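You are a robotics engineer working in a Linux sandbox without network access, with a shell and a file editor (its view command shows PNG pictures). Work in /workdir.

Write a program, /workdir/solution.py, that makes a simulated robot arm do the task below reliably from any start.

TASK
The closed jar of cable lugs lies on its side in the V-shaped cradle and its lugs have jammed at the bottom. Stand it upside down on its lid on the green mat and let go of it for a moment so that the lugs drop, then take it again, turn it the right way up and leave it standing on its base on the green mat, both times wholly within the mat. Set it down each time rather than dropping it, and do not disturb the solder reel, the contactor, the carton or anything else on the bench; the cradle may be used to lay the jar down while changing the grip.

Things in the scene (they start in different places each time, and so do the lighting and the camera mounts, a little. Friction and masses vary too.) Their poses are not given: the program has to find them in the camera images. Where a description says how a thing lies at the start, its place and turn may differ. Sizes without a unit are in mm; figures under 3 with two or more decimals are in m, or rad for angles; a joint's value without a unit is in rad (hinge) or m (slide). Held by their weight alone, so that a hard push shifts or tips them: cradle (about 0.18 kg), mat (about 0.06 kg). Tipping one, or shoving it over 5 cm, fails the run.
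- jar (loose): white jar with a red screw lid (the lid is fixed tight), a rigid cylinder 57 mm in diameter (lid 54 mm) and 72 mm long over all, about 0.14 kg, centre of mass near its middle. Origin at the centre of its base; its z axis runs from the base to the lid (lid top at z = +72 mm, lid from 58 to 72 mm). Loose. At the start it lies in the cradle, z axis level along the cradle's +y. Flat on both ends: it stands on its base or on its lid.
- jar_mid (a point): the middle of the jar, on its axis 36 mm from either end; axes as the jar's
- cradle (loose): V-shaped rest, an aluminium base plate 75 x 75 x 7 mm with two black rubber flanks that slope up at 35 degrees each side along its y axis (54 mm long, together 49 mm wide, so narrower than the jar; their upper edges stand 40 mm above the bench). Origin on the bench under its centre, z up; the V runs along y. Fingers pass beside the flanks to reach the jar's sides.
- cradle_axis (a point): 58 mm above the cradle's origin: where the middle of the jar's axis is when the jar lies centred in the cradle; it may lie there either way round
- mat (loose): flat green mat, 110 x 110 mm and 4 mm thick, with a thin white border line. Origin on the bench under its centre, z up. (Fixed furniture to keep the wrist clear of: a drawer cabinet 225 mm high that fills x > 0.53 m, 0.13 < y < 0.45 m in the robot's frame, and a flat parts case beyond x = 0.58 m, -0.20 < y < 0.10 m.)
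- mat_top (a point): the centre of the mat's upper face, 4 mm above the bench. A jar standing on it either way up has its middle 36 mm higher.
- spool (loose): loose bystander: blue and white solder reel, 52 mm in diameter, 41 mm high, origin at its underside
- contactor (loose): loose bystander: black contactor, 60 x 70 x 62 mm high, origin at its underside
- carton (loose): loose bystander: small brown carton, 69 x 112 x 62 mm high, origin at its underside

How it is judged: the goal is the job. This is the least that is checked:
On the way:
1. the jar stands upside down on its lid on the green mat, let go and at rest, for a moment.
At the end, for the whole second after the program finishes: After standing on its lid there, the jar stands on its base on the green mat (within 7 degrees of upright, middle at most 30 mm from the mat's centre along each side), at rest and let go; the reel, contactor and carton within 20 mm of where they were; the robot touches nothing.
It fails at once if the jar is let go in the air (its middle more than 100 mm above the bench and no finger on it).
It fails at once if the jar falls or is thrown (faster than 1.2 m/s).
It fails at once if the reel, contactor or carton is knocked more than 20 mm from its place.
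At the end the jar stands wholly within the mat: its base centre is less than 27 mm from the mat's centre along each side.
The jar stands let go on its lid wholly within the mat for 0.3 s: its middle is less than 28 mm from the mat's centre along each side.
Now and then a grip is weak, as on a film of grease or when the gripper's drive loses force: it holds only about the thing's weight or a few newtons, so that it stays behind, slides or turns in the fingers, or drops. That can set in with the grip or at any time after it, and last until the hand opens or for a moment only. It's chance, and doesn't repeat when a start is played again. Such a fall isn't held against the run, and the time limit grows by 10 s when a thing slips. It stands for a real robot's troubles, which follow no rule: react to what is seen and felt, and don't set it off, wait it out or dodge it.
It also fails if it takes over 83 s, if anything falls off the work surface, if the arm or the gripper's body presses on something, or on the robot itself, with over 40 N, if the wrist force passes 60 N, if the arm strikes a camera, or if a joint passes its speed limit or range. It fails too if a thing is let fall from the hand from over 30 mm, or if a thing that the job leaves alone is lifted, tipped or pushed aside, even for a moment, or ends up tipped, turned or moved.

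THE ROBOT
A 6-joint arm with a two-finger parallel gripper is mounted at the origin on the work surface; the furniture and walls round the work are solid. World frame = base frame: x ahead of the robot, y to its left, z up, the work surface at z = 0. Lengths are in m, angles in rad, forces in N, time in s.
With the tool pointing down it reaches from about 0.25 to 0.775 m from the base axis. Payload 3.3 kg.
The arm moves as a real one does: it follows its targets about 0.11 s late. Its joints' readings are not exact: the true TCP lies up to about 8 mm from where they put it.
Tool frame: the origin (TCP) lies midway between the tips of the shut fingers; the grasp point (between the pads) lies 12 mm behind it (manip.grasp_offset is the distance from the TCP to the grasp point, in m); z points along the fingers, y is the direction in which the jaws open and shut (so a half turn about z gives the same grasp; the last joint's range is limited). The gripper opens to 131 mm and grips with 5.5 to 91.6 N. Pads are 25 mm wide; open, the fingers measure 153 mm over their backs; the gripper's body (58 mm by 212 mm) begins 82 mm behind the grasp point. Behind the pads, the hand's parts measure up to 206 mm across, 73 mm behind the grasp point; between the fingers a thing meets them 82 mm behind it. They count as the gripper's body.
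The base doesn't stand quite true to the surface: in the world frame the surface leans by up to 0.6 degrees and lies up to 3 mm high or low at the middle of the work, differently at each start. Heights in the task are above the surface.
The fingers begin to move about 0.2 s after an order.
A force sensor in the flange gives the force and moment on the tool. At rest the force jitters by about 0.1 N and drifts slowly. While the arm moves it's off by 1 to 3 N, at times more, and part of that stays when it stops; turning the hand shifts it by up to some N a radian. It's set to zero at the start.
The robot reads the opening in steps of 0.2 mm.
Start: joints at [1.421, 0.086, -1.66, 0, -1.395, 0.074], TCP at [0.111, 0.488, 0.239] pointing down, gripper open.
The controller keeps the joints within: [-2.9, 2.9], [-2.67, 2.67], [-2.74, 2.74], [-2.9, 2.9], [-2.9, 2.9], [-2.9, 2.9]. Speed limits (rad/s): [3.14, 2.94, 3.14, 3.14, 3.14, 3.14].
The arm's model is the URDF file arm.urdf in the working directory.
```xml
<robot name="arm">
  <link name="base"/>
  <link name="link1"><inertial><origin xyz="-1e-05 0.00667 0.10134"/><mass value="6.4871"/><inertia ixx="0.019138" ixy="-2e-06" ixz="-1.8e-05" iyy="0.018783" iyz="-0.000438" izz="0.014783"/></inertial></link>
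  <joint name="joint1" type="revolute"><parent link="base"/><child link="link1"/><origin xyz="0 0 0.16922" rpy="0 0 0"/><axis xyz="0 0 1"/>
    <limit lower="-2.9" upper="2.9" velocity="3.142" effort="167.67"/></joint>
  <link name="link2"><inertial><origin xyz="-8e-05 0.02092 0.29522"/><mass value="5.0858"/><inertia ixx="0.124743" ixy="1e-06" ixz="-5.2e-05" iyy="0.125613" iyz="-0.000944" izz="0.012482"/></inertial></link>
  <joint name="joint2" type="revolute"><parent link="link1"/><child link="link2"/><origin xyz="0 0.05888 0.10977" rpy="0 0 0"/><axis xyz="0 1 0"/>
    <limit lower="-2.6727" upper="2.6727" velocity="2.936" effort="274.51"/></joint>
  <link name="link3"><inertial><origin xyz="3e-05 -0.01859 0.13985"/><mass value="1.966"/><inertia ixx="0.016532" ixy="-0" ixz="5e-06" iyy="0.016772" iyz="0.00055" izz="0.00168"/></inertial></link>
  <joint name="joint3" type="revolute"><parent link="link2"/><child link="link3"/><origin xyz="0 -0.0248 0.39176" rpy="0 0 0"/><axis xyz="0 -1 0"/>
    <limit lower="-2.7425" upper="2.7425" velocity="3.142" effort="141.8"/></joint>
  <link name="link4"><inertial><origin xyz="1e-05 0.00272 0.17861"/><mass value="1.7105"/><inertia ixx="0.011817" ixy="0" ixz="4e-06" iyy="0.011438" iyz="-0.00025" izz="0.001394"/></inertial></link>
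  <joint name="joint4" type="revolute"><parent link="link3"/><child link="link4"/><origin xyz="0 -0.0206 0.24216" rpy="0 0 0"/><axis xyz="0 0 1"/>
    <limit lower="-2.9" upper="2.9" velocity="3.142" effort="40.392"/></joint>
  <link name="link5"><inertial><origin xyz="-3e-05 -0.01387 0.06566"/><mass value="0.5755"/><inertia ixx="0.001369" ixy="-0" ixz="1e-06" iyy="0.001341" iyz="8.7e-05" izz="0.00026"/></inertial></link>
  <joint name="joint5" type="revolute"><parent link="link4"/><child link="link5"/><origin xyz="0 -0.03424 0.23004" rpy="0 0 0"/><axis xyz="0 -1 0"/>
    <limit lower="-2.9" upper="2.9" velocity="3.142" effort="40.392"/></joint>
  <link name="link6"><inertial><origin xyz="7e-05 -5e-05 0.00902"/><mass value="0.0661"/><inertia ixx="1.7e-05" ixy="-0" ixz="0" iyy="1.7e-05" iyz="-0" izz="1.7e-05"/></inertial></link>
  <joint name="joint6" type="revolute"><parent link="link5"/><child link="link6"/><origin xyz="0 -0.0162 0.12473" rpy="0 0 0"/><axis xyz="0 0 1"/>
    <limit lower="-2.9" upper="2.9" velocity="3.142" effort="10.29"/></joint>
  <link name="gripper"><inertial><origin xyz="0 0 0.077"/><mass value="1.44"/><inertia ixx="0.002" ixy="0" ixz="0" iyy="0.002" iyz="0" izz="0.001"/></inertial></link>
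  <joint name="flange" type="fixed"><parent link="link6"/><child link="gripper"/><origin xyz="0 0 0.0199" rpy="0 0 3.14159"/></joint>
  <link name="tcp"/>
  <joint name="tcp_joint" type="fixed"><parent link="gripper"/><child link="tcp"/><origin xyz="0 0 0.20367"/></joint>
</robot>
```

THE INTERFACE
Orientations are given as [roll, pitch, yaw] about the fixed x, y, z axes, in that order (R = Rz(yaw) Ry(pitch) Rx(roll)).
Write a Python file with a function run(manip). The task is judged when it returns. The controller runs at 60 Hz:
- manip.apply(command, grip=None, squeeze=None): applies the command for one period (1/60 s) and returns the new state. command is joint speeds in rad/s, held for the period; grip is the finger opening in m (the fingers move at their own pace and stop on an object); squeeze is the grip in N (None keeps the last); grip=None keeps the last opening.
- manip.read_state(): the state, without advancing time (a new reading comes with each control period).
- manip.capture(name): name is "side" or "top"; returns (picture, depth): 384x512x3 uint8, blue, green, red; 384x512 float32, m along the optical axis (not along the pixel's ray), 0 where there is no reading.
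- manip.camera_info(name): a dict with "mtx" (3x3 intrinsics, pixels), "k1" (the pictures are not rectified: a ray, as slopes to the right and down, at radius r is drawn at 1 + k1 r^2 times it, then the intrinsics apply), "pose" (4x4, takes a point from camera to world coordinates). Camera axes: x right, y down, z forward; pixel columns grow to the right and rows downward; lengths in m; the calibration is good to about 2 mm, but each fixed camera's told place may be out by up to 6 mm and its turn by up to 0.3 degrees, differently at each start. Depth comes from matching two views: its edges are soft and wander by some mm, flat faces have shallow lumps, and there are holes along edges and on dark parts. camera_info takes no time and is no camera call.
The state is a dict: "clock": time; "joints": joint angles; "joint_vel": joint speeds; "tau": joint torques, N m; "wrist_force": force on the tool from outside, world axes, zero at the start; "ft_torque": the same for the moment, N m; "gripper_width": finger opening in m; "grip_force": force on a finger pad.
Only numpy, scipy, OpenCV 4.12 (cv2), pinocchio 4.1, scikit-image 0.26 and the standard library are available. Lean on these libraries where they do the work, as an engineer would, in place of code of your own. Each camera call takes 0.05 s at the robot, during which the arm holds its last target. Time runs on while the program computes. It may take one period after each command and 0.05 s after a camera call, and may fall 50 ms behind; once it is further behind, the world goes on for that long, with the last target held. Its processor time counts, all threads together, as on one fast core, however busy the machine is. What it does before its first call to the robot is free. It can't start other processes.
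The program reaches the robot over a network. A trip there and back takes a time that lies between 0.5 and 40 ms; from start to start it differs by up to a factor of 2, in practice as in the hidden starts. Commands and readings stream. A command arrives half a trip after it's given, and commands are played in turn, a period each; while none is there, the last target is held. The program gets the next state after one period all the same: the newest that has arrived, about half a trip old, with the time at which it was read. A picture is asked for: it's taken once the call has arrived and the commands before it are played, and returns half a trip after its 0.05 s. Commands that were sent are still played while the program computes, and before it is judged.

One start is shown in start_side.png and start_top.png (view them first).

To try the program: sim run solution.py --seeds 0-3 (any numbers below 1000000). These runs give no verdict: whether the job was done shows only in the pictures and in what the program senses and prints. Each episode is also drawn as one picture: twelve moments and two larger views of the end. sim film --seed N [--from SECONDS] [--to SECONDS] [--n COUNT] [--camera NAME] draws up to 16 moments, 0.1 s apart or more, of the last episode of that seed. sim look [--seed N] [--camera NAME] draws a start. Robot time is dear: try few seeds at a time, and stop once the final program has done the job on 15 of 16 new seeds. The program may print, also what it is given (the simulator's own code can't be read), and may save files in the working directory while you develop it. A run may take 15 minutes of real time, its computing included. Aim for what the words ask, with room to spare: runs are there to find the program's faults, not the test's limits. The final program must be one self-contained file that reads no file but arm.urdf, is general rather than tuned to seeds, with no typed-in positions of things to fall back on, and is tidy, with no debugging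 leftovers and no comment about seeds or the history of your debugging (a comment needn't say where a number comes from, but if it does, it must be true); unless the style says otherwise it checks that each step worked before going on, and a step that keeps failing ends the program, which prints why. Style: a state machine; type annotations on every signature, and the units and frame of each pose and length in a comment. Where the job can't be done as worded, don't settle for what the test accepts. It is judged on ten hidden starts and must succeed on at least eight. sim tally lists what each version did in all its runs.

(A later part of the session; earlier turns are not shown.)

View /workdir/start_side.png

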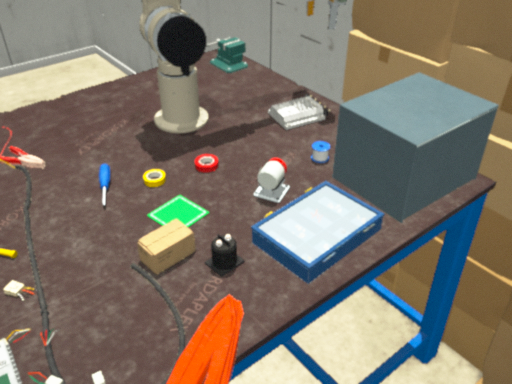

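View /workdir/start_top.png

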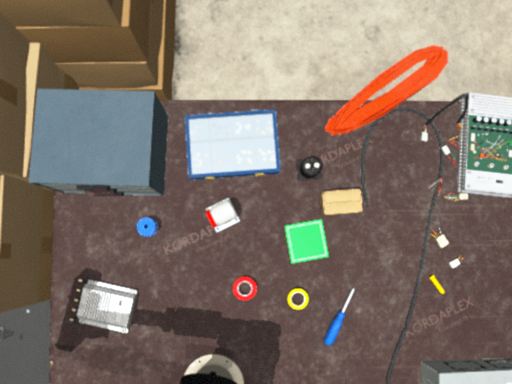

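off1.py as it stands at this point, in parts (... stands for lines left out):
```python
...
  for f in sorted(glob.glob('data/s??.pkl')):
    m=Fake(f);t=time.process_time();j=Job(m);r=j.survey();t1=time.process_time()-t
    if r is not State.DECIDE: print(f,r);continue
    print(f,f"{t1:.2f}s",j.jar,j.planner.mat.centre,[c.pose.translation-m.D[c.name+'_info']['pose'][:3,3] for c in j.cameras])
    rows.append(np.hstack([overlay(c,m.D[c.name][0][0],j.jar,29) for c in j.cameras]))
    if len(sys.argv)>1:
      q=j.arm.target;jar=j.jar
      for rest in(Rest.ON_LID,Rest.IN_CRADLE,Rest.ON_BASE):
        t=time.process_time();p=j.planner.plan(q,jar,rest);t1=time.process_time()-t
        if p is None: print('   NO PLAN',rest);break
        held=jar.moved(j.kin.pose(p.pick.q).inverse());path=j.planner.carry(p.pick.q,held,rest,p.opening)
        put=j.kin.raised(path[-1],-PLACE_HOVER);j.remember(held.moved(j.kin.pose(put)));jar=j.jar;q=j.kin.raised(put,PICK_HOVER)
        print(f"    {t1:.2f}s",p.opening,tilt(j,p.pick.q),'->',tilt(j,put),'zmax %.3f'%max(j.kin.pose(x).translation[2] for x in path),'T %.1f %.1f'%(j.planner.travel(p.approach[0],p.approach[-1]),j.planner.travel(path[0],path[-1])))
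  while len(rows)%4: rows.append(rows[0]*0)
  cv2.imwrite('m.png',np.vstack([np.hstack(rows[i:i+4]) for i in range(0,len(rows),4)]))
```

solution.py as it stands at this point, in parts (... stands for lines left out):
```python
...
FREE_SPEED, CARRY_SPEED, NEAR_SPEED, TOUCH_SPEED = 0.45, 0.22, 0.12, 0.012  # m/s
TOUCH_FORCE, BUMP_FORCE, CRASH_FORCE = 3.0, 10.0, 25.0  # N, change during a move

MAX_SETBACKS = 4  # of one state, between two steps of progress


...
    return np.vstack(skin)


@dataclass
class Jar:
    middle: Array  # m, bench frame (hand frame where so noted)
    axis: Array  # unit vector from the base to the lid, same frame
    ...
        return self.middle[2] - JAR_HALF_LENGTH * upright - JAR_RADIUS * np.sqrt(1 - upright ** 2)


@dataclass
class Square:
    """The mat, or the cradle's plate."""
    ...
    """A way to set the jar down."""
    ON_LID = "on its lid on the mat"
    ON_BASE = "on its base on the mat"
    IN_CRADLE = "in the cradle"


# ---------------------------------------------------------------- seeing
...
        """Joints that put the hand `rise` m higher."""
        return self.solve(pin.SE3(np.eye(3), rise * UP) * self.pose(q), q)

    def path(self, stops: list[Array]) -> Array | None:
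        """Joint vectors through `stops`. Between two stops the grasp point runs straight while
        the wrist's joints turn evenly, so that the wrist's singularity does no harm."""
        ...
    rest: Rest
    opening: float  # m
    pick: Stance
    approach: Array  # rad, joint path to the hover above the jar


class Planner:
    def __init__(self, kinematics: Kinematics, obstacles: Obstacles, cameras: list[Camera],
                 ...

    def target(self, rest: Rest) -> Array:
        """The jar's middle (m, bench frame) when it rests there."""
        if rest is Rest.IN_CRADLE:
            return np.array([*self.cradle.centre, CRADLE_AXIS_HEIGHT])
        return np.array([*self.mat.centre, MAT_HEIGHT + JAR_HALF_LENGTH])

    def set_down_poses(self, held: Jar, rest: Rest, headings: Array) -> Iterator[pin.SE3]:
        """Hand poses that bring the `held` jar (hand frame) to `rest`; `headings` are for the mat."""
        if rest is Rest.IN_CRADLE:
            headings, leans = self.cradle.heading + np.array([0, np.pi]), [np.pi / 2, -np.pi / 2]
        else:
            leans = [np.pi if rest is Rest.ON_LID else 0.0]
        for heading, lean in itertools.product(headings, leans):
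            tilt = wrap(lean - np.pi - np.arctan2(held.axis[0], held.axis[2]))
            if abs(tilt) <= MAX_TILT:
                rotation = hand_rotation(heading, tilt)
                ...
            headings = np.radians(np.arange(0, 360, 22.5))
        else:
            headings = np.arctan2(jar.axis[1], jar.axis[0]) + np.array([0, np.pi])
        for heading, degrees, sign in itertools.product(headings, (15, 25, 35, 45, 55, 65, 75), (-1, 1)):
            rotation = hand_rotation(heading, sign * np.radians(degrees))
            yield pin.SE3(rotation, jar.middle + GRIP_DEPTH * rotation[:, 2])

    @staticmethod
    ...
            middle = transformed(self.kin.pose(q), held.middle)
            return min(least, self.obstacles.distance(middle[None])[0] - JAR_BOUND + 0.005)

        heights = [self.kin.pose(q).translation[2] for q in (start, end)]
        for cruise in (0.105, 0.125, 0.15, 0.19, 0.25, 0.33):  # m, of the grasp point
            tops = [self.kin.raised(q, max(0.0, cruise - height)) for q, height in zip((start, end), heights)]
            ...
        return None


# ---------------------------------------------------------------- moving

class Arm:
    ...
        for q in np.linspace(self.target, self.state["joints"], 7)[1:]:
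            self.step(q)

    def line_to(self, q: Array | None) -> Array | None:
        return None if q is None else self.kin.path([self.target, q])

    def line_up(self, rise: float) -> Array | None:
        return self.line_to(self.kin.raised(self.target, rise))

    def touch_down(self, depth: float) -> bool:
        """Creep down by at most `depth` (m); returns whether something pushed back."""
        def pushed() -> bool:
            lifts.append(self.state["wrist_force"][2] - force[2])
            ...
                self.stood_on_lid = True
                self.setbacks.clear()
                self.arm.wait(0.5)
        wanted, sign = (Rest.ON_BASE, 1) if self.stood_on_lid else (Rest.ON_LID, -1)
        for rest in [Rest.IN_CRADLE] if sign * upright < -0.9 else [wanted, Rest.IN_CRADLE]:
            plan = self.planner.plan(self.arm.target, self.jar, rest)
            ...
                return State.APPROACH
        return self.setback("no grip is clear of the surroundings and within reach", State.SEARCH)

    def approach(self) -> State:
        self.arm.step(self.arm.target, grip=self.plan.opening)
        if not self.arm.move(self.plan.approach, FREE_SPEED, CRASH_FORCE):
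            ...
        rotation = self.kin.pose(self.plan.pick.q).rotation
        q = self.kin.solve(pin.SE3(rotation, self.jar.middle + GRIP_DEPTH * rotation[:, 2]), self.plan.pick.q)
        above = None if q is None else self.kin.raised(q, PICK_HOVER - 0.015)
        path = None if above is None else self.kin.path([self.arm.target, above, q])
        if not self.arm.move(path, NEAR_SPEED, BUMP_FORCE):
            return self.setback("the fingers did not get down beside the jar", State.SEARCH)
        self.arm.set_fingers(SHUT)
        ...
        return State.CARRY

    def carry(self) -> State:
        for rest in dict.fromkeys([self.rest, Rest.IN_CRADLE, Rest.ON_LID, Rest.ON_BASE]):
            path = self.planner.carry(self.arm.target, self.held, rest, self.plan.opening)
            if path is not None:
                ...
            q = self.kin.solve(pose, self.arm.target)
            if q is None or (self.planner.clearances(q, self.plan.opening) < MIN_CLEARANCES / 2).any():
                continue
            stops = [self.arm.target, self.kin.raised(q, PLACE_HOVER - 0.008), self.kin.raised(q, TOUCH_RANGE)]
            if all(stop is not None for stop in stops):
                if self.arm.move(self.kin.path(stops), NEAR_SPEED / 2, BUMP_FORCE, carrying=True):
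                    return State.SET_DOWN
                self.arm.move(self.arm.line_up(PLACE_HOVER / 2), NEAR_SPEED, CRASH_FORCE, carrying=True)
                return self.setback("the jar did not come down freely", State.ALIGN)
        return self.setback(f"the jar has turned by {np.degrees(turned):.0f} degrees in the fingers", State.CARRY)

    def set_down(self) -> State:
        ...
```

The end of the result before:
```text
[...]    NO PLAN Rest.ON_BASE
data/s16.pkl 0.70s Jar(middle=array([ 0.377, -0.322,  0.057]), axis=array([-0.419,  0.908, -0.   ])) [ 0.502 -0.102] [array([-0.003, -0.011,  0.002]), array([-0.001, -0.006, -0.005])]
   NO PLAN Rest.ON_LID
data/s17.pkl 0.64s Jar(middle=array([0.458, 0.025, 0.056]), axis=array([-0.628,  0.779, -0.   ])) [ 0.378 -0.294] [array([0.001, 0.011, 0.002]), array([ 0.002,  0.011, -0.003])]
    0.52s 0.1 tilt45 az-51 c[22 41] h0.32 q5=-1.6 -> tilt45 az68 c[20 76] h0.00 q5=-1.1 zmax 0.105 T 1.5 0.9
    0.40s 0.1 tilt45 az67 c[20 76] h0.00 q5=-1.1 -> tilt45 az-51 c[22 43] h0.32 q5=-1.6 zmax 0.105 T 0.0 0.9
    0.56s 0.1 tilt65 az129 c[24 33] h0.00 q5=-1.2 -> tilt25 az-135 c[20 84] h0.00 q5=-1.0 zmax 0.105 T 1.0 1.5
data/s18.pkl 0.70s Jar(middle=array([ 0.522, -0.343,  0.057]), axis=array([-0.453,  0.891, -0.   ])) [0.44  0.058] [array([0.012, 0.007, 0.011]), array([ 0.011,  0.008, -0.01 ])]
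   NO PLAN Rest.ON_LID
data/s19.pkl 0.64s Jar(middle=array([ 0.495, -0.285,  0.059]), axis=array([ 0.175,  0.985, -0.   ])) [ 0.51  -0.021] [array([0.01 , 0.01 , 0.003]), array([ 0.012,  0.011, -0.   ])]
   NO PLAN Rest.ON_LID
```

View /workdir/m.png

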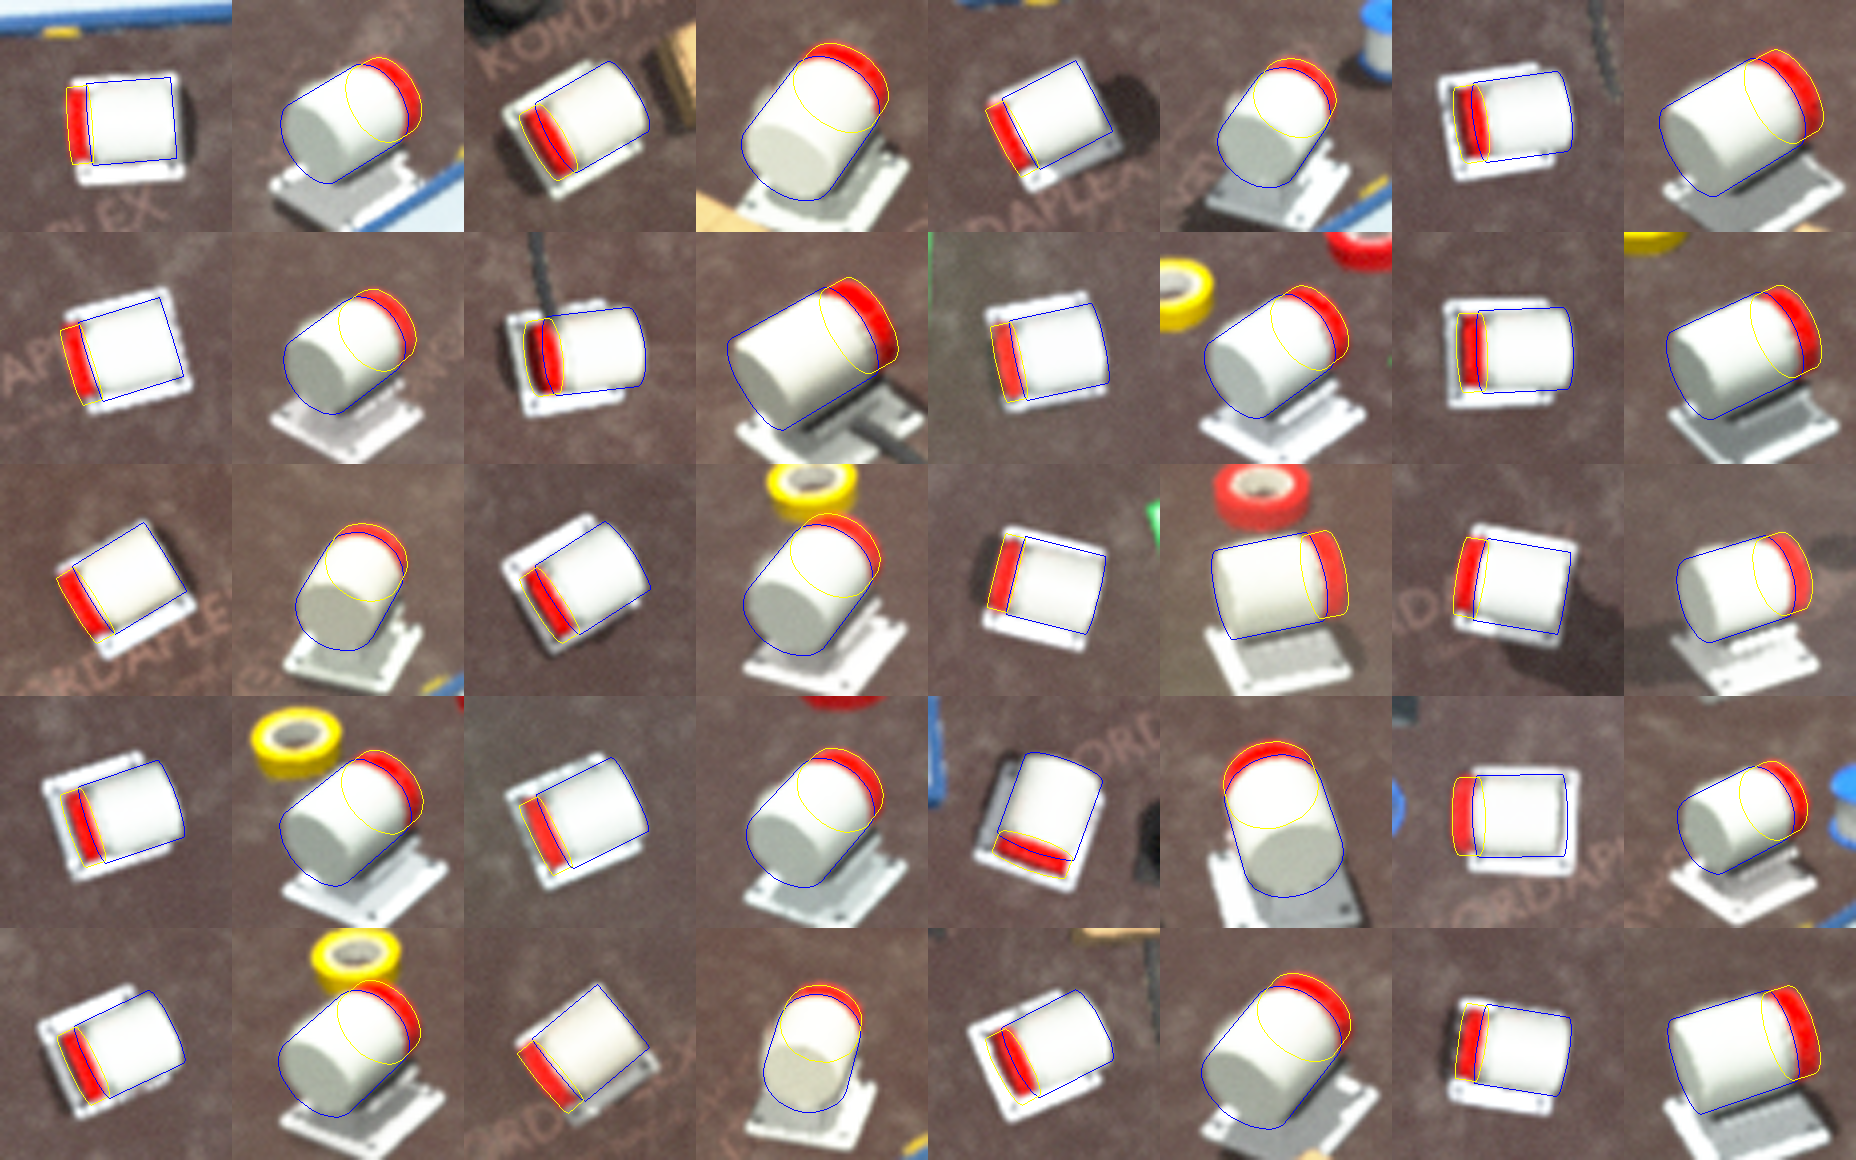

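```bash
cd /workdir; cat > ed.py <<'E'
s=open('solution.py').read()
def rep(a,b):
    global s
    assert s.count(a)==1,(a,s.count(a)); s=s.replace(a,b)
def between(a,b,new):
    global s
    i=s.index(a);j=s.index(b,i);s=s[:i]+new+s[j:]
def save(): open('solution.py','w').write(s)
E
python3 - <<'E'
exec(open('ed.py').read())
rep('''    IN_CRADLE = "in the cradle"
''','''    ALONG_CRADLE = "in the cradle, lid along its heading"
    AGAINST_CRADLE = "in the cradle, lid against its heading"


IN_CRADLE = [Rest.ALONG_CRADLE, Rest.AGAINST_CRADLE]
''')
between("    def path(self, stops","@dataclass\nclass Stance",'''    def line(self, start: Array, end: Array, bow: Array | float = 0.0) -> Array | None:
        """Joint vectors from `start` to `end`. The grasp point runs straight, or swerves by `bow`
        (m, bench frame) half way; the wrist's joints turn evenly, so its singularity does no harm."""
        here, there = self.pose(start).translation, self.pose(end).translation
        count = int(max(np.linalg.norm(there - here) / 0.012, np.abs(end - start).max() / 0.06)) + 1
        path = [start]
        for share in np.arange(1, count + 1) / count:
            q = np.r_[path[-1][:3], (start + share * (end - start))[3:]]
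            place = here + share * (there - here) + np.sin(np.pi * share) * bow
            for _ in range(3):
                q[:3] += np.linalg.solve(self.jacobian(q)[:3, :3], place - self.pose(q).translation)
            if np.abs(q - path[-1]).max() > 0.25 or (np.abs(q) > JOINT_LIMITS + 0.05).any():
                return None
            path.append(q)
        return np.array(path)

    def path(self, *stops: Array | None) -> Array | None:
        """Straight lines through the joint vectors `stops`; None if one is missing or out of reach."""
        if any(stop is None for stop in stops):
            return None
        lines = [self.line(start, end) for start, end in itertools.pairwise(stops)]
        return None if any(line is None for line in lines) else np.vstack(lines)


''')
rep('''    approach: Array  # rad, joint path to the hover above the jar
''','''    approach: Array  # rad, joint path to the hover above the jar
    cost: float  # s, or their worth, of the grip and the set-down
''')
rep('''        if rest is Rest.IN_CRADLE:
            return np.array''','''        if rest in IN_CRADLE:
            return np.array''')
between("        if rest is Rest.IN_CRADLE:\n            headings","            tilt = wrap",'''        if rest in IN_CRADLE:
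            facing = self.cradle.heading + (0.0 if rest is Rest.ALONG_CRADLE else np.pi)
            ways = [(facing, np.pi / 2), (facing + np.pi, -np.pi / 2)]
        else:
            ways = [(heading, np.pi if rest is Rest.ON_LID else 0.0) for heading in headings]
        for heading, lean in ways:  # lean: of the jar's axis from the vertical, towards the heading
''')
rep('''        for heading, degrees, sign in itertools.product(headings, (15, 25, 35, 45, 55, 65, 75), (-1, 1)):
            rotation = hand_rotation(heading, sign * np.radians(degrees))
''','''        for heading, tilt in itertools.product(headings, np.radians([0, *range(-75, 76, 10)])):
            rotation = hand_rotation(heading, tilt)
''')
between("        heights = [self.kin.pose(q)","# ---------------------------------------------------------------- moving",'''        places = np.array([self.kin.pose(q).translation for q in (start, end)])
        outwards = unit(places.sum(0) * [1, 1, 0])
        for cruise in (0.105, 0.125, 0.15, 0.2, 0.27):  # m, height of the grasp point
            tops = [self.kin.raised(q, max(0.0, cruise - height)) for q, height in zip((start, end), places[:, 2])]
            up, down = self.kin.path(start, tops[0]), self.kin.path(tops[1], end)
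            if up is None or down is None:
                continue
            needed = np.clip(min(room(tops[0]), room(tops[1])) - 0.002, 0.012, 0.022)
            for bow in (0.0, 0.06, -0.06, 0.12):  # m, away from the robot
                crossing = self.kin.line(*tops, bow * outwards)
                if crossing is not None and all(room(q) > needed for q in crossing):
                    return np.vstack([up, crossing, down])
        return None

    def carry(self, start: Array, held: Jar, rest: Rest, opening: float) -> Array | None:
        """Joint path that takes the `held` jar (hand frame) to the hover above `rest`."""
        stances = sorted(self.set_downs(held, rest, opening), key=lambda s: s.cost + self.travel(start, s.hover))
        paths = (self.route(start, stance.hover, opening, held=held) for stance in stances[:4])
        return next((path for path in paths if path is not None), None)

    def plan(self, start: Array, jar: Jar, rests: list[Rest]) -> Plan | None:
        """The cheapest grip from which the jar (bench frame) can be brought to one of `rests`."""
        for opening in OPENINGS:
            options, set_downs = [], {}
            for pose, rest in itertools.product(self.grips(jar), rests):
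                held = jar.moved(pose.inverse())
                key = rest, round(float(np.arctan2(held.axis[0], held.axis[2])), 2)
                if key not in set_downs:
                    set_downs[key] = self.set_downs(held, rest, opening)
                if set_downs[key] and (pick := self.stance(pose, PICK_HOVER, opening)):
                    cost = pick.cost + min(put.cost + self.travel(pick.q, put.q) for put in set_downs[key])
                    options.append((cost + self.travel(start, pick.hover), cost, rest, pick, held))
            for _, cost, rest, pick, held in sorted(options, key=lambda option: option[0])[:6]:
                approach = self.route(start, pick.hover, opening, standing=jar)
                if approach is not None and self.carry(pick.q, held, rest, opening) is not None:
                    return Plan(rest, opening, pick, approach, cost)
        return None

    def next_carry(self, start: Array, jar: Jar, wanted: Rest) -> Plan | None:
        """The next carry on the way to `wanted`, a rest on the mat."""
        if jar.axis[2] * (1 if wanted is Rest.ON_BASE else -1) < -0.9:
            return self.plan(start, jar, IN_CRADLE)
        direct = self.plan(start, jar, [wanted])
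        if direct is not None and direct.cost < EXTRA_CARRY_COST:
            return direct
        # The end to be gripped is hard to get at: it may pay to turn the jar round in the cradle.
        best, least = direct, np.inf if direct is None else direct.cost
        for rest, sign in zip(IN_CRADLE, (1, -1)):
            axis = sign * np.array([np.cos(self.cradle.heading), np.sin(self.cradle.heading), 0.0])
            if axis @ jar.axis > 0.9 and np.linalg.norm(jar.middle - self.target(rest)) < 0.02:
                continue
            first = self.plan(start, jar, [rest])
            second = first and self.plan(first.pick.hover, Jar(self.target(rest), axis), [wanted])
            if second and first.cost + second.cost + EXTRA_CARRY_COST < least:
                best, least = first, first.cost + second.cost + EXTRA_CARRY_COST
        return best


''')
rep("MAX_SETBACKS = 4","EXTRA_CARRY_COST = 6.0  # s, or their worth, charged for one more carry\nMAX_SETBACKS = 4")
between("    def line_to(self","    def touch_down",'''    def line_up(self, rise: float) -> Array | None:
        """Joint path that takes the hand straight up by `rise` (m)."""
        return self.kin.path(self.target, self.kin.raised(self.target, rise))

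''')
between("        wanted, sign = ","    def approach",'''        plan = self.planner.next_carry(self.arm.target, self.jar, Rest.ON_BASE if self.stood_on_lid else Rest.ON_LID)
        if plan is None:
            return self.setback("no grip is clear of the surroundings and within reach", State.SEARCH)
        self.plan, self.rest = plan, plan.rest
        self.say(f"taking the jar at {np.round(self.jar.middle, 3)} to set it {plan.rest.value}")
        return State.APPROACH

''')
rep('''        path = None if above is None else self.kin.path([self.arm.target, above, q])
        if not self.arm.move(path, NEAR''','''        if not self.arm.move(self.kin.path(self.arm.target, above, q), NEAR''')
rep("[self.rest, Rest.IN_CRADLE, Rest.ON_LID, Rest.ON_BASE]","[self.rest, *IN_CRADLE, Rest.ON_LID, Rest.ON_BASE]")
between("            stops = [self.arm.target, self.kin.raised(q, PLACE","        return self.setback(f\"the jar has turned",'''            path = self.kin.path(self.arm.target, self.kin.raised(q, PLACE_HOVER - 0.008), self.kin.raised(q, TOUCH_RANGE))
            if self.arm.move(path, NEAR_SPEED / 2, BUMP_FORCE, carrying=True):
                return State.SET_DOWN
            self.arm.move(self.arm.line_up(PLACE_HOVER / 2), NEAR_SPEED, CRASH_FORCE, carrying=True)
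            return self.setback("the jar did not come down freely", State.ALIGN)
''')
save()
s=open('off1.py').read()
between("      for rest in(","  while len(rows)",'''      want=Rest.ON_LID
      for k in range(6):
        t=time.process_time();p=j.planner.next_carry(q,jar,want);t1=time.process_time()-t
        if p is None: print('   NO PLAN',want);break
        rest=p.rest
        held=jar.moved(j.kin.pose(p.pick.q).inverse());path=j.planner.carry(p.pick.q,held,rest,p.opening)
        put=j.kin.raised(path[-1],-PLACE_HOVER);j.remember(held.moved(j.kin.pose(put)));jar=j.jar;q=j.kin.raised(put,PICK_HOVER)
        print(f"    {t1:.2f}s {rest.name[:7]:7} {p.cost:.1f}",p.opening,tilt(j,p.pick.q),'->',tilt(j,put),'zmax %.3f'%max(j.kin.pose(x).translation[2] for x in path))
        if rest is Rest.ON_BASE: break
        if rest is Rest.ON_LID: want=Rest.ON_BASE
''')
rep(",[c.pose.translation-m.D[c.name+'_info']['pose'][:3,3] for c in j.cameras]","")
open('off1.py','w').write(s)
E
export OMP_NUM_THREADS=1 OPENBLAS_NUM_THREADS=1; python3 off1.py p
```

```text
data/s00.pkl 2.04s Jar(middle=array([ 0.521, -0.035,  0.057]), axis=array([-0.08 ,  0.997, -0.   ])) [ 0.411 -0.234]
    0.51s ON_LID  2.6 0.1 tilt45 az-85 c[15 40] h0.25 q5=-1.4 -> tilt45 az67 c[20 62] h0.00 q5=-1.2 zmax 0.105
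    0.55s ALONG_C 2.6 0.1 tilt45 az68 c[20 62] h0.00 q5=-1.2 -> tilt45 az-85 c[15 41] h0.25 q5=-1.4 zmax 0.105
    0.50s ON_BASE 3.3 0.1 tilt25 az95 c[15 60] h0.04 q5=-1.0 -> tilt65 az90 c[22 47] h0.00 q5=-1.2 zmax 0.105
data/s01.pkl 1.07s Jar(middle=array([ 0.563, -0.321,  0.056]), axis=array([-0.483,  0.876, -0.   ])) [0.497 0.059]
    0.46s ON_LID  3.5 0.1 tilt35 az-61 c[18 46] h0.38 q5=-1.9 -> tilt55 az-135 c[20 54] h0.00 q5=-0.9 zmax 0.105
   NO PLAN Rest.ON_BASE
data/s02.pkl 0.65s Jar(middle=array([0.499, 0.006, 0.057]), axis=array([-0.443,  0.896, -0.   ])) [ 0.46  -0.299]
    0.91s ON_LID  1.7 0.1 tilt45 az-64 c[20 43] h0.21 q5=-1.6 -> tilt45 az67 c[20 68] h0.00 q5=-1.2 zmax 0.105
    0.48s ALONG_C 1.7 0.1 tilt45 az68 c[20 68] h0.00 q5=-1.2 -> tilt45 az-64 c[21 45] h0.21 q5=-1.6 zmax 0.105
    0.51s ON_BASE 5.7 0.1 tilt15 az116 c[20 24] h0.17 q5=-0.9 -> tilt75 az113 c[23 37] h0.00 q5=-1.3 zmax 0.105
data/s03.pkl 0.84s Jar(middle=array([ 0.487, -0.368,  0.057]), axis=array([-0.124,  0.992, -0.   ])) [0.475 0.012]
    0.87s ON_LID  2.3 0.1 tilt45 az-83 c[25 35] h0.17 q5=-1.9 -> tilt45 az-113 c[20 58] h0.08 q5=-1.1 zmax 0.105
    0.59s AGAINST 1.8 0.1 tilt45 az-112 c[20 58] h0.08 q5=-1.1 -> tilt45 az97 c[25 52] h0.04 q5=-0.7 zmax 0.105
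    0.81s ON_BASE 2.3 0.1 tilt45 az-83 c[25 36] h0.17 q5=-1.9 -> tilt45 az-113 c[20 58] h0.08 q5=-1.1 zmax 0.105
data/s04.pkl 0.70s Jar(middle=array([ 0.432, -0.049,  0.057]), axis=array([-0.267,  0.964, -0.   ])) [ 0.577 -0.314]
    0.52s ON_LID  1.9 0.1 tilt45 az-75 c[25 62] h0.25 q5=-1.5 -> tilt45 az45 c[20 37] h0.00 q5=-1.6 zmax 0.105
    0.85s AGAINST 1.7 0.1 tilt45 az45 c[20 37] h0.00 q5=-1.6 -> tilt45 az105 c[25 49] h0.00 q5=-1.1 zmax 0.105
    0.49s ON_BASE 1.9 0.1 tilt45 az-75 c[25 63] h0.25 q5=-1.5 -> tilt45 az45 c[20 37] h0.00 q5=-1.6 zmax 0.105
data/s05.pkl 0.76s Jar(middle=array([ 0.482, -0.455,  0.058]), axis=array([-0.096,  0.995, -0.   ])) [ 0.479 -0.1  ]
    0.56s ON_LID  2.3 0.1 tilt35 az-84 c[23 75] h0.12 q5=-1.9 -> tilt55 az112 c[20 41] h0.00 q5=-1.0 zmax 0.105
    0.58s AGAINST 1.6 0.1 tilt45 az113 c[20 48] h0.00 q5=-0.9 -> tilt45 az96 c[23 38] h0.04 q5=-0.7 zmax 0.105
    0.43s ON_BASE 2.5 0.1 tilt35 az-84 c[23 76] h0.12 q5=-1.9 -> tilt55 az-135 c[20 64] h0.00 q5=-1.1 zmax 0.105
data/s06.pkl 0.69s Jar(middle=array([ 0.395, -0.251,  0.058]), axis=array([-0.226,  0.974, -0.   ])) [ 0.446 -0.11 ]
    0.70s ON_LID  2.0 0.1 tilt45 az-77 c[26 69] h0.25 q5=-1.7 -> tilt45 az90 c[20 50] h0.00 q5=-1.1 zmax 0.105
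    0.49s ALONG_C 2.0 0.1 tilt45 az90 c[20 50] h0.00 q5=-1.1 -> tilt45 az-77 c[26 69] h0.25 q5=-1.7 zmax 0.105
    0.94s ON_BASE 4.9 0.1 tilt15 az103 c[25 33] h0.21 q5=-0.8 -> tilt75 az112 c[23 27] h0.00 q5=-1.3 zmax 0.105
data/s07.pkl 0.73s Jar(middle=array([ 0.459, -0.294,  0.058]), axis=array([-0.026,  1.   , -0.   ])) [ 0.492 -0.018]
    0.45s ON_LID  2.1 0.1 tilt45 az-89 c[24 48] h0.17 q5=-1.7 -> tilt45 az-135 c[20 64] h0.00 q5=-0.8 zmax 0.105
    0.63s AGAINST 1.5 0.1 tilt45 az-135 c[20 64] h0.00 q5=-0.8 -> tilt45 az91 c[25 69] h0.04 q5=-0.9 zmax 0.105
    0.44s ON_BASE 2.1 0.1 tilt45 az-89 c[24 48] h0.17 q5=-1.7 -> tilt45 az-135 c[20 64] h0.00 q5=-0.8 zmax 0.105
data/s08.pkl 0.89s Jar(middle=array([0.471, 0.034, 0.057]), axis=array([-0.507,  0.862, -0.   ])) [ 0.529 -0.434]
    0.74s ON_LID  2.1 0.1 tilt45 az-60 c[23 42] h0.21 q5=-1.6 -> tilt45 az180 c[20 75] h0.00 q5=-0.7 zmax 0.105
    0.46s ALONG_C 2.1 0.1 tilt45 az180 c[20 75] h0.00 q5=-0.7 -> tilt45 az-60 c[24 43] h0.21 q5=-1.6 zmax 0.105
    1.48s ON_BASE 11.2 0.1 tilt75 az120 c[25 10] h0.00 q5=-1.4 -> tilt15 az-135 c[21 59] h0.08 q5=-1.1 zmax 0.200
data/s09.pkl 0.83s Jar(middle=array([ 0.395, -0.318,  0.055]), axis=array([-0.541,  0.841, -0.   ])) [ 0.502 -0.009]
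    0.45s ON_LID  2.2 0.1 tilt45 az-57 c[26 66] h0.25 q5=-1.9 -> tilt45 az-135 c[20 68] h0.00 q5=-0.8 zmax 0.105
    0.21s ALONG_C 2.2 0.1 tilt45 az-135 c[20 68] h0.00 q5=-0.8 -> tilt45 az-57 c[26 68] h0.25 q5=-1.9 zmax 0.105
    0.41s ON_BASE 3.4 0.1 tilt15 az123 c[25 50] h0.21 q5=-0.7 -> tilt75 az-135 c[23 37] h0.00 q5=-1.3 zmax 0.105
data/s10.pkl 0.80s Jar(middle=array([ 0.425, -0.172,  0.059]), axis=array([ 0.275,  0.961, -0.   ])) [ 0.443 -0.319]
    0.49s ON_LID  1.1 0.1 tilt45 az-106 c[25 70] h0.04 q5=-1.4 -> tilt45 az67 c[20 46] h0.00 q5=-1.1 zmax 0.105
    0.72s ALONG_C 1.1 0.1 tilt45 az68 c[20 46] h0.00 q5=-1.1 -> tilt45 az-106 c[25 69] h0.04 q5=-1.4 zmax 0.105
    0.50s ON_BASE 1.0 0.1 tilt45 az74 c[24 56] h0.00 q5=-1.2 -> tilt45 az-112 c[20 64] h0.00 q5=-1.5 zmax 0.105
data/s11.pkl 0.68s Jar(middle=array([ 0.422, -0.016,  0.057]), axis=array([ 0.152,  0.988, -0.   ])) [ 0.388 -0.331]
    0.49s ON_LID  1.5 0.1 tilt45 az-99 c[22 69] h0.12 q5=-1.3 -> tilt45 az68 c[20 74] h0.00 q5=-1.1 zmax 0.105
    0.69s ALONG_C 1.5 0.1 tilt45 az67 c[20 74] h0.00 q5=-1.1 -> tilt45 az-99 c[22 70] h0.12 q5=-1.3 zmax 0.105
    0.46s ON_BASE 1.8 0.1 tilt35 az81 c[22 40] h0.00 q5=-1.2 -> tilt55 az-112 c[20 62] h0.00 q5=-1.6 zmax 0.105
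data/s12.pkl 0.69s Jar(middle=array([ 0.391, -0.278,  0.057]), axis=array([-0.34,  0.94, -0.  ])) [ 0.513 -0.126]
    0.49s ON_LID  2.2 0.1 tilt45 az-70 c[24 67] h0.25 q5=-1.8 -> tilt45 az-158 c[20 58] h0.00 q5=-0.7 zmax 0.105
    0.47s ALONG_C 2.2 0.1 tilt45 az-158 c[20 58] h0.00 q5=-0.7 -> tilt45 az-70 c[24 68] h0.25 q5=-1.8 zmax 0.105
    0.64s ON_BASE 4.4 0.1 tilt15 az110 c[24 35] h0.21 q5=-0.7 -> tilt75 az-135 c[23 16] h0.00 q5=-1.4 zmax 0.105
data/s13.pkl 0.69s Jar(middle=array([ 0.453, -0.232,  0.056]), axis=array([-0.421,  0.907, -0.   ])) [ 0.472 -0.078]
    0.64s ON_LID  2.0 0.1 tilt45 az-65 c[24 44] h0.25 q5=-1.8 -> tilt45 az113 c[20 50] h0.00 q5=-0.9 zmax 0.105
    0.66s ALONG_C 2.0 0.1 tilt45 az113 c[20 50] h0.00 q5=-0.9 -> tilt45 az-65 c[24 45] h0.25 q5=-1.8 zmax 0.105
    0.64s ON_BASE 3.2 0.1 tilt15 az115 c[24 65] h0.21 q5=-0.7 -> tilt75 az112 c[23 37] h0.00 q5=-1.4 zmax 0.105
data/s14.pkl 1.07s Jar(middle=array([ 0.582, -0.254,  0.056]), axis=array([-0.929,  0.37 , -0.   ])) [ 0.442 -0.031]
    0.63s ON_LID  5.0 0.1 tilt35 az-22 c[14 42] h0.36 q5=-2.0 -> tilt55 az-112 c[20 53] h0.00 q5=-1.3 zmax 0.105
    0.45s AGAINST 2.6 0.1 tilt35 az90 c[20 46] h0.00 q5=-1.1 -> tilt55 az158 c[14 49] h0.00 q5=0.4 zmax 0.125
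    0.62s ON_BASE 4.8 0.1 tilt35 az-22 c[14 44] h0.36 q5=-2.0 -> tilt55 az-112 c[20 53] h0.00 q5=-1.3 zmax 0.105
data/s15.pkl 0.91s Jar(middle=array([0.464, 0.072, 0.057]), axis=array([-0.01,  1.  , -0.  ])) [ 0.504 -0.389]
    0.79s ON_LID  2.0 0.1 tilt45 az-89 c[25 49] h0.25 q5=-1.3 -> tilt45 az67 c[20 59] h0.00 q5=-1.1 zmax 0.105
    0.76s ALONG_C 2.0 0.1 tilt45 az68 c[20 59] h0.00 q5=-1.1 -> tilt45 az-89 c[26 49] h0.25 q5=-1.3 zmax 0.105
    2.01s AGAINST 3.2 0.1 tilt0 az124 c[26 41] h0.21 q5=-1.0 -> tilt0 az-176 c[26 41] h0.21 q5=-1.0 zmax 0.200
    0.49s ON_BASE 2.0 0.1 tilt45 az-89 c[26 49] h0.25 q5=-1.3 -> tilt45 az67 c[20 59] h0.00 q5=-1.1 zmax 0.105
data/s16.pkl 1.15s Jar(middle=array([ 0.377, -0.322,  0.057]), axis=array([-0.419,  0.908, -0.   ])) [ 0.502 -0.102]
    1.15s ON_LID  2.2 0.1 tilt45 az-65 c[25 69] h0.25 q5=-1.8 -> tilt45 az-135 c[20 76] h0.00 q5=-1.0 zmax 0.105
    0.33s ALONG_C 2.2 0.1 tilt45 az-135 c[20 76] h0.00 q5=-1.0 -> tilt45 az-65 c[25 70] h0.25 q5=-1.8 zmax 0.105
    0.42s ON_BASE 3.9 0.1 tilt15 az115 c[25 42] h0.21 q5=-0.7 -> tilt75 az-135 c[23 32] h0.00 q5=-1.4 zmax 0.105
data/s17.pkl 1.04s Jar(middle=array([0.458, 0.025, 0.056]), axis=array([-0.628,  0.779, -0.   ])) [ 0.378 -0.294]
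    1.09s ON_LID  2.2 0.1 tilt45 az-51 c[22 41] h0.32 q5=-1.6 -> tilt45 az68 c[20 76] h0.00 q5=-1.1 zmax 0.105
    0.80s ALONG_C 2.2 0.1 tilt45 az67 c[20 76] h0.00 q5=-1.1 -> tilt45 az-51 c[22 43] h0.32 q5=-1.6 zmax 0.105
    0.73s ON_BASE 2.9 0.1 tilt65 az129 c[24 33] h0.00 q5=-1.2 -> tilt25 az-135 c[20 84] h0.00 q5=-1.0 zmax 0.105
data/s18.pkl 0.70s Jar(middle=array([ 0.522, -0.343,  0.057]), axis=array([-0.453,  0.891, -0.   ])) [0.44  0.058]
    0.45s ON_LID  3.6 0.1 tilt35 az-63 c[25 46] h0.38 q5=-1.9 -> tilt55 az-112 c[20 64] h0.04 q5=-1.1 zmax 0.105
    0.58s AGAINST 2.1 0.1 tilt55 az-112 c[20 64] h0.04 q5=-1.1 -> tilt35 az117 c[25 63] h0.04 q5=-0.5 zmax 0.105
    0.46s ON_BASE 3.6 0.1 tilt35 az-63 c[25 47] h0.38 q5=-1.9 -> tilt55 az-112 c[20 64] h0.04 q5=-1.1 zmax 0.105
data/s19.pkl 0.73s Jar(middle=array([ 0.495, -0.285,  0.059]), axis=array([ 0.175,  0.985, -0.   ])) [ 0.51  -0.021]
    0.45s ON_LID  1.6 0.1 tilt45 az-100 c[23 41] h0.04 q5=-1.6 -> tilt45 az-135 c[20 72] h0.00 q5=-0.8 zmax 0.105
    0.72s AGAINST 1.3 0.1 tilt45 az-135 c[20 72] h0.00 q5=-0.8 -> tilt45 az80 c[24 36] h0.00 q5=-1.1 zmax 0.105
    0.47s ON_BASE 1.6 0.1 tilt45 az-100 c[23 41] h0.04 q5=-1.6 -> tilt45 az-135 c[20 72] h0.00 q5=-0.8 zmax 0.105
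```

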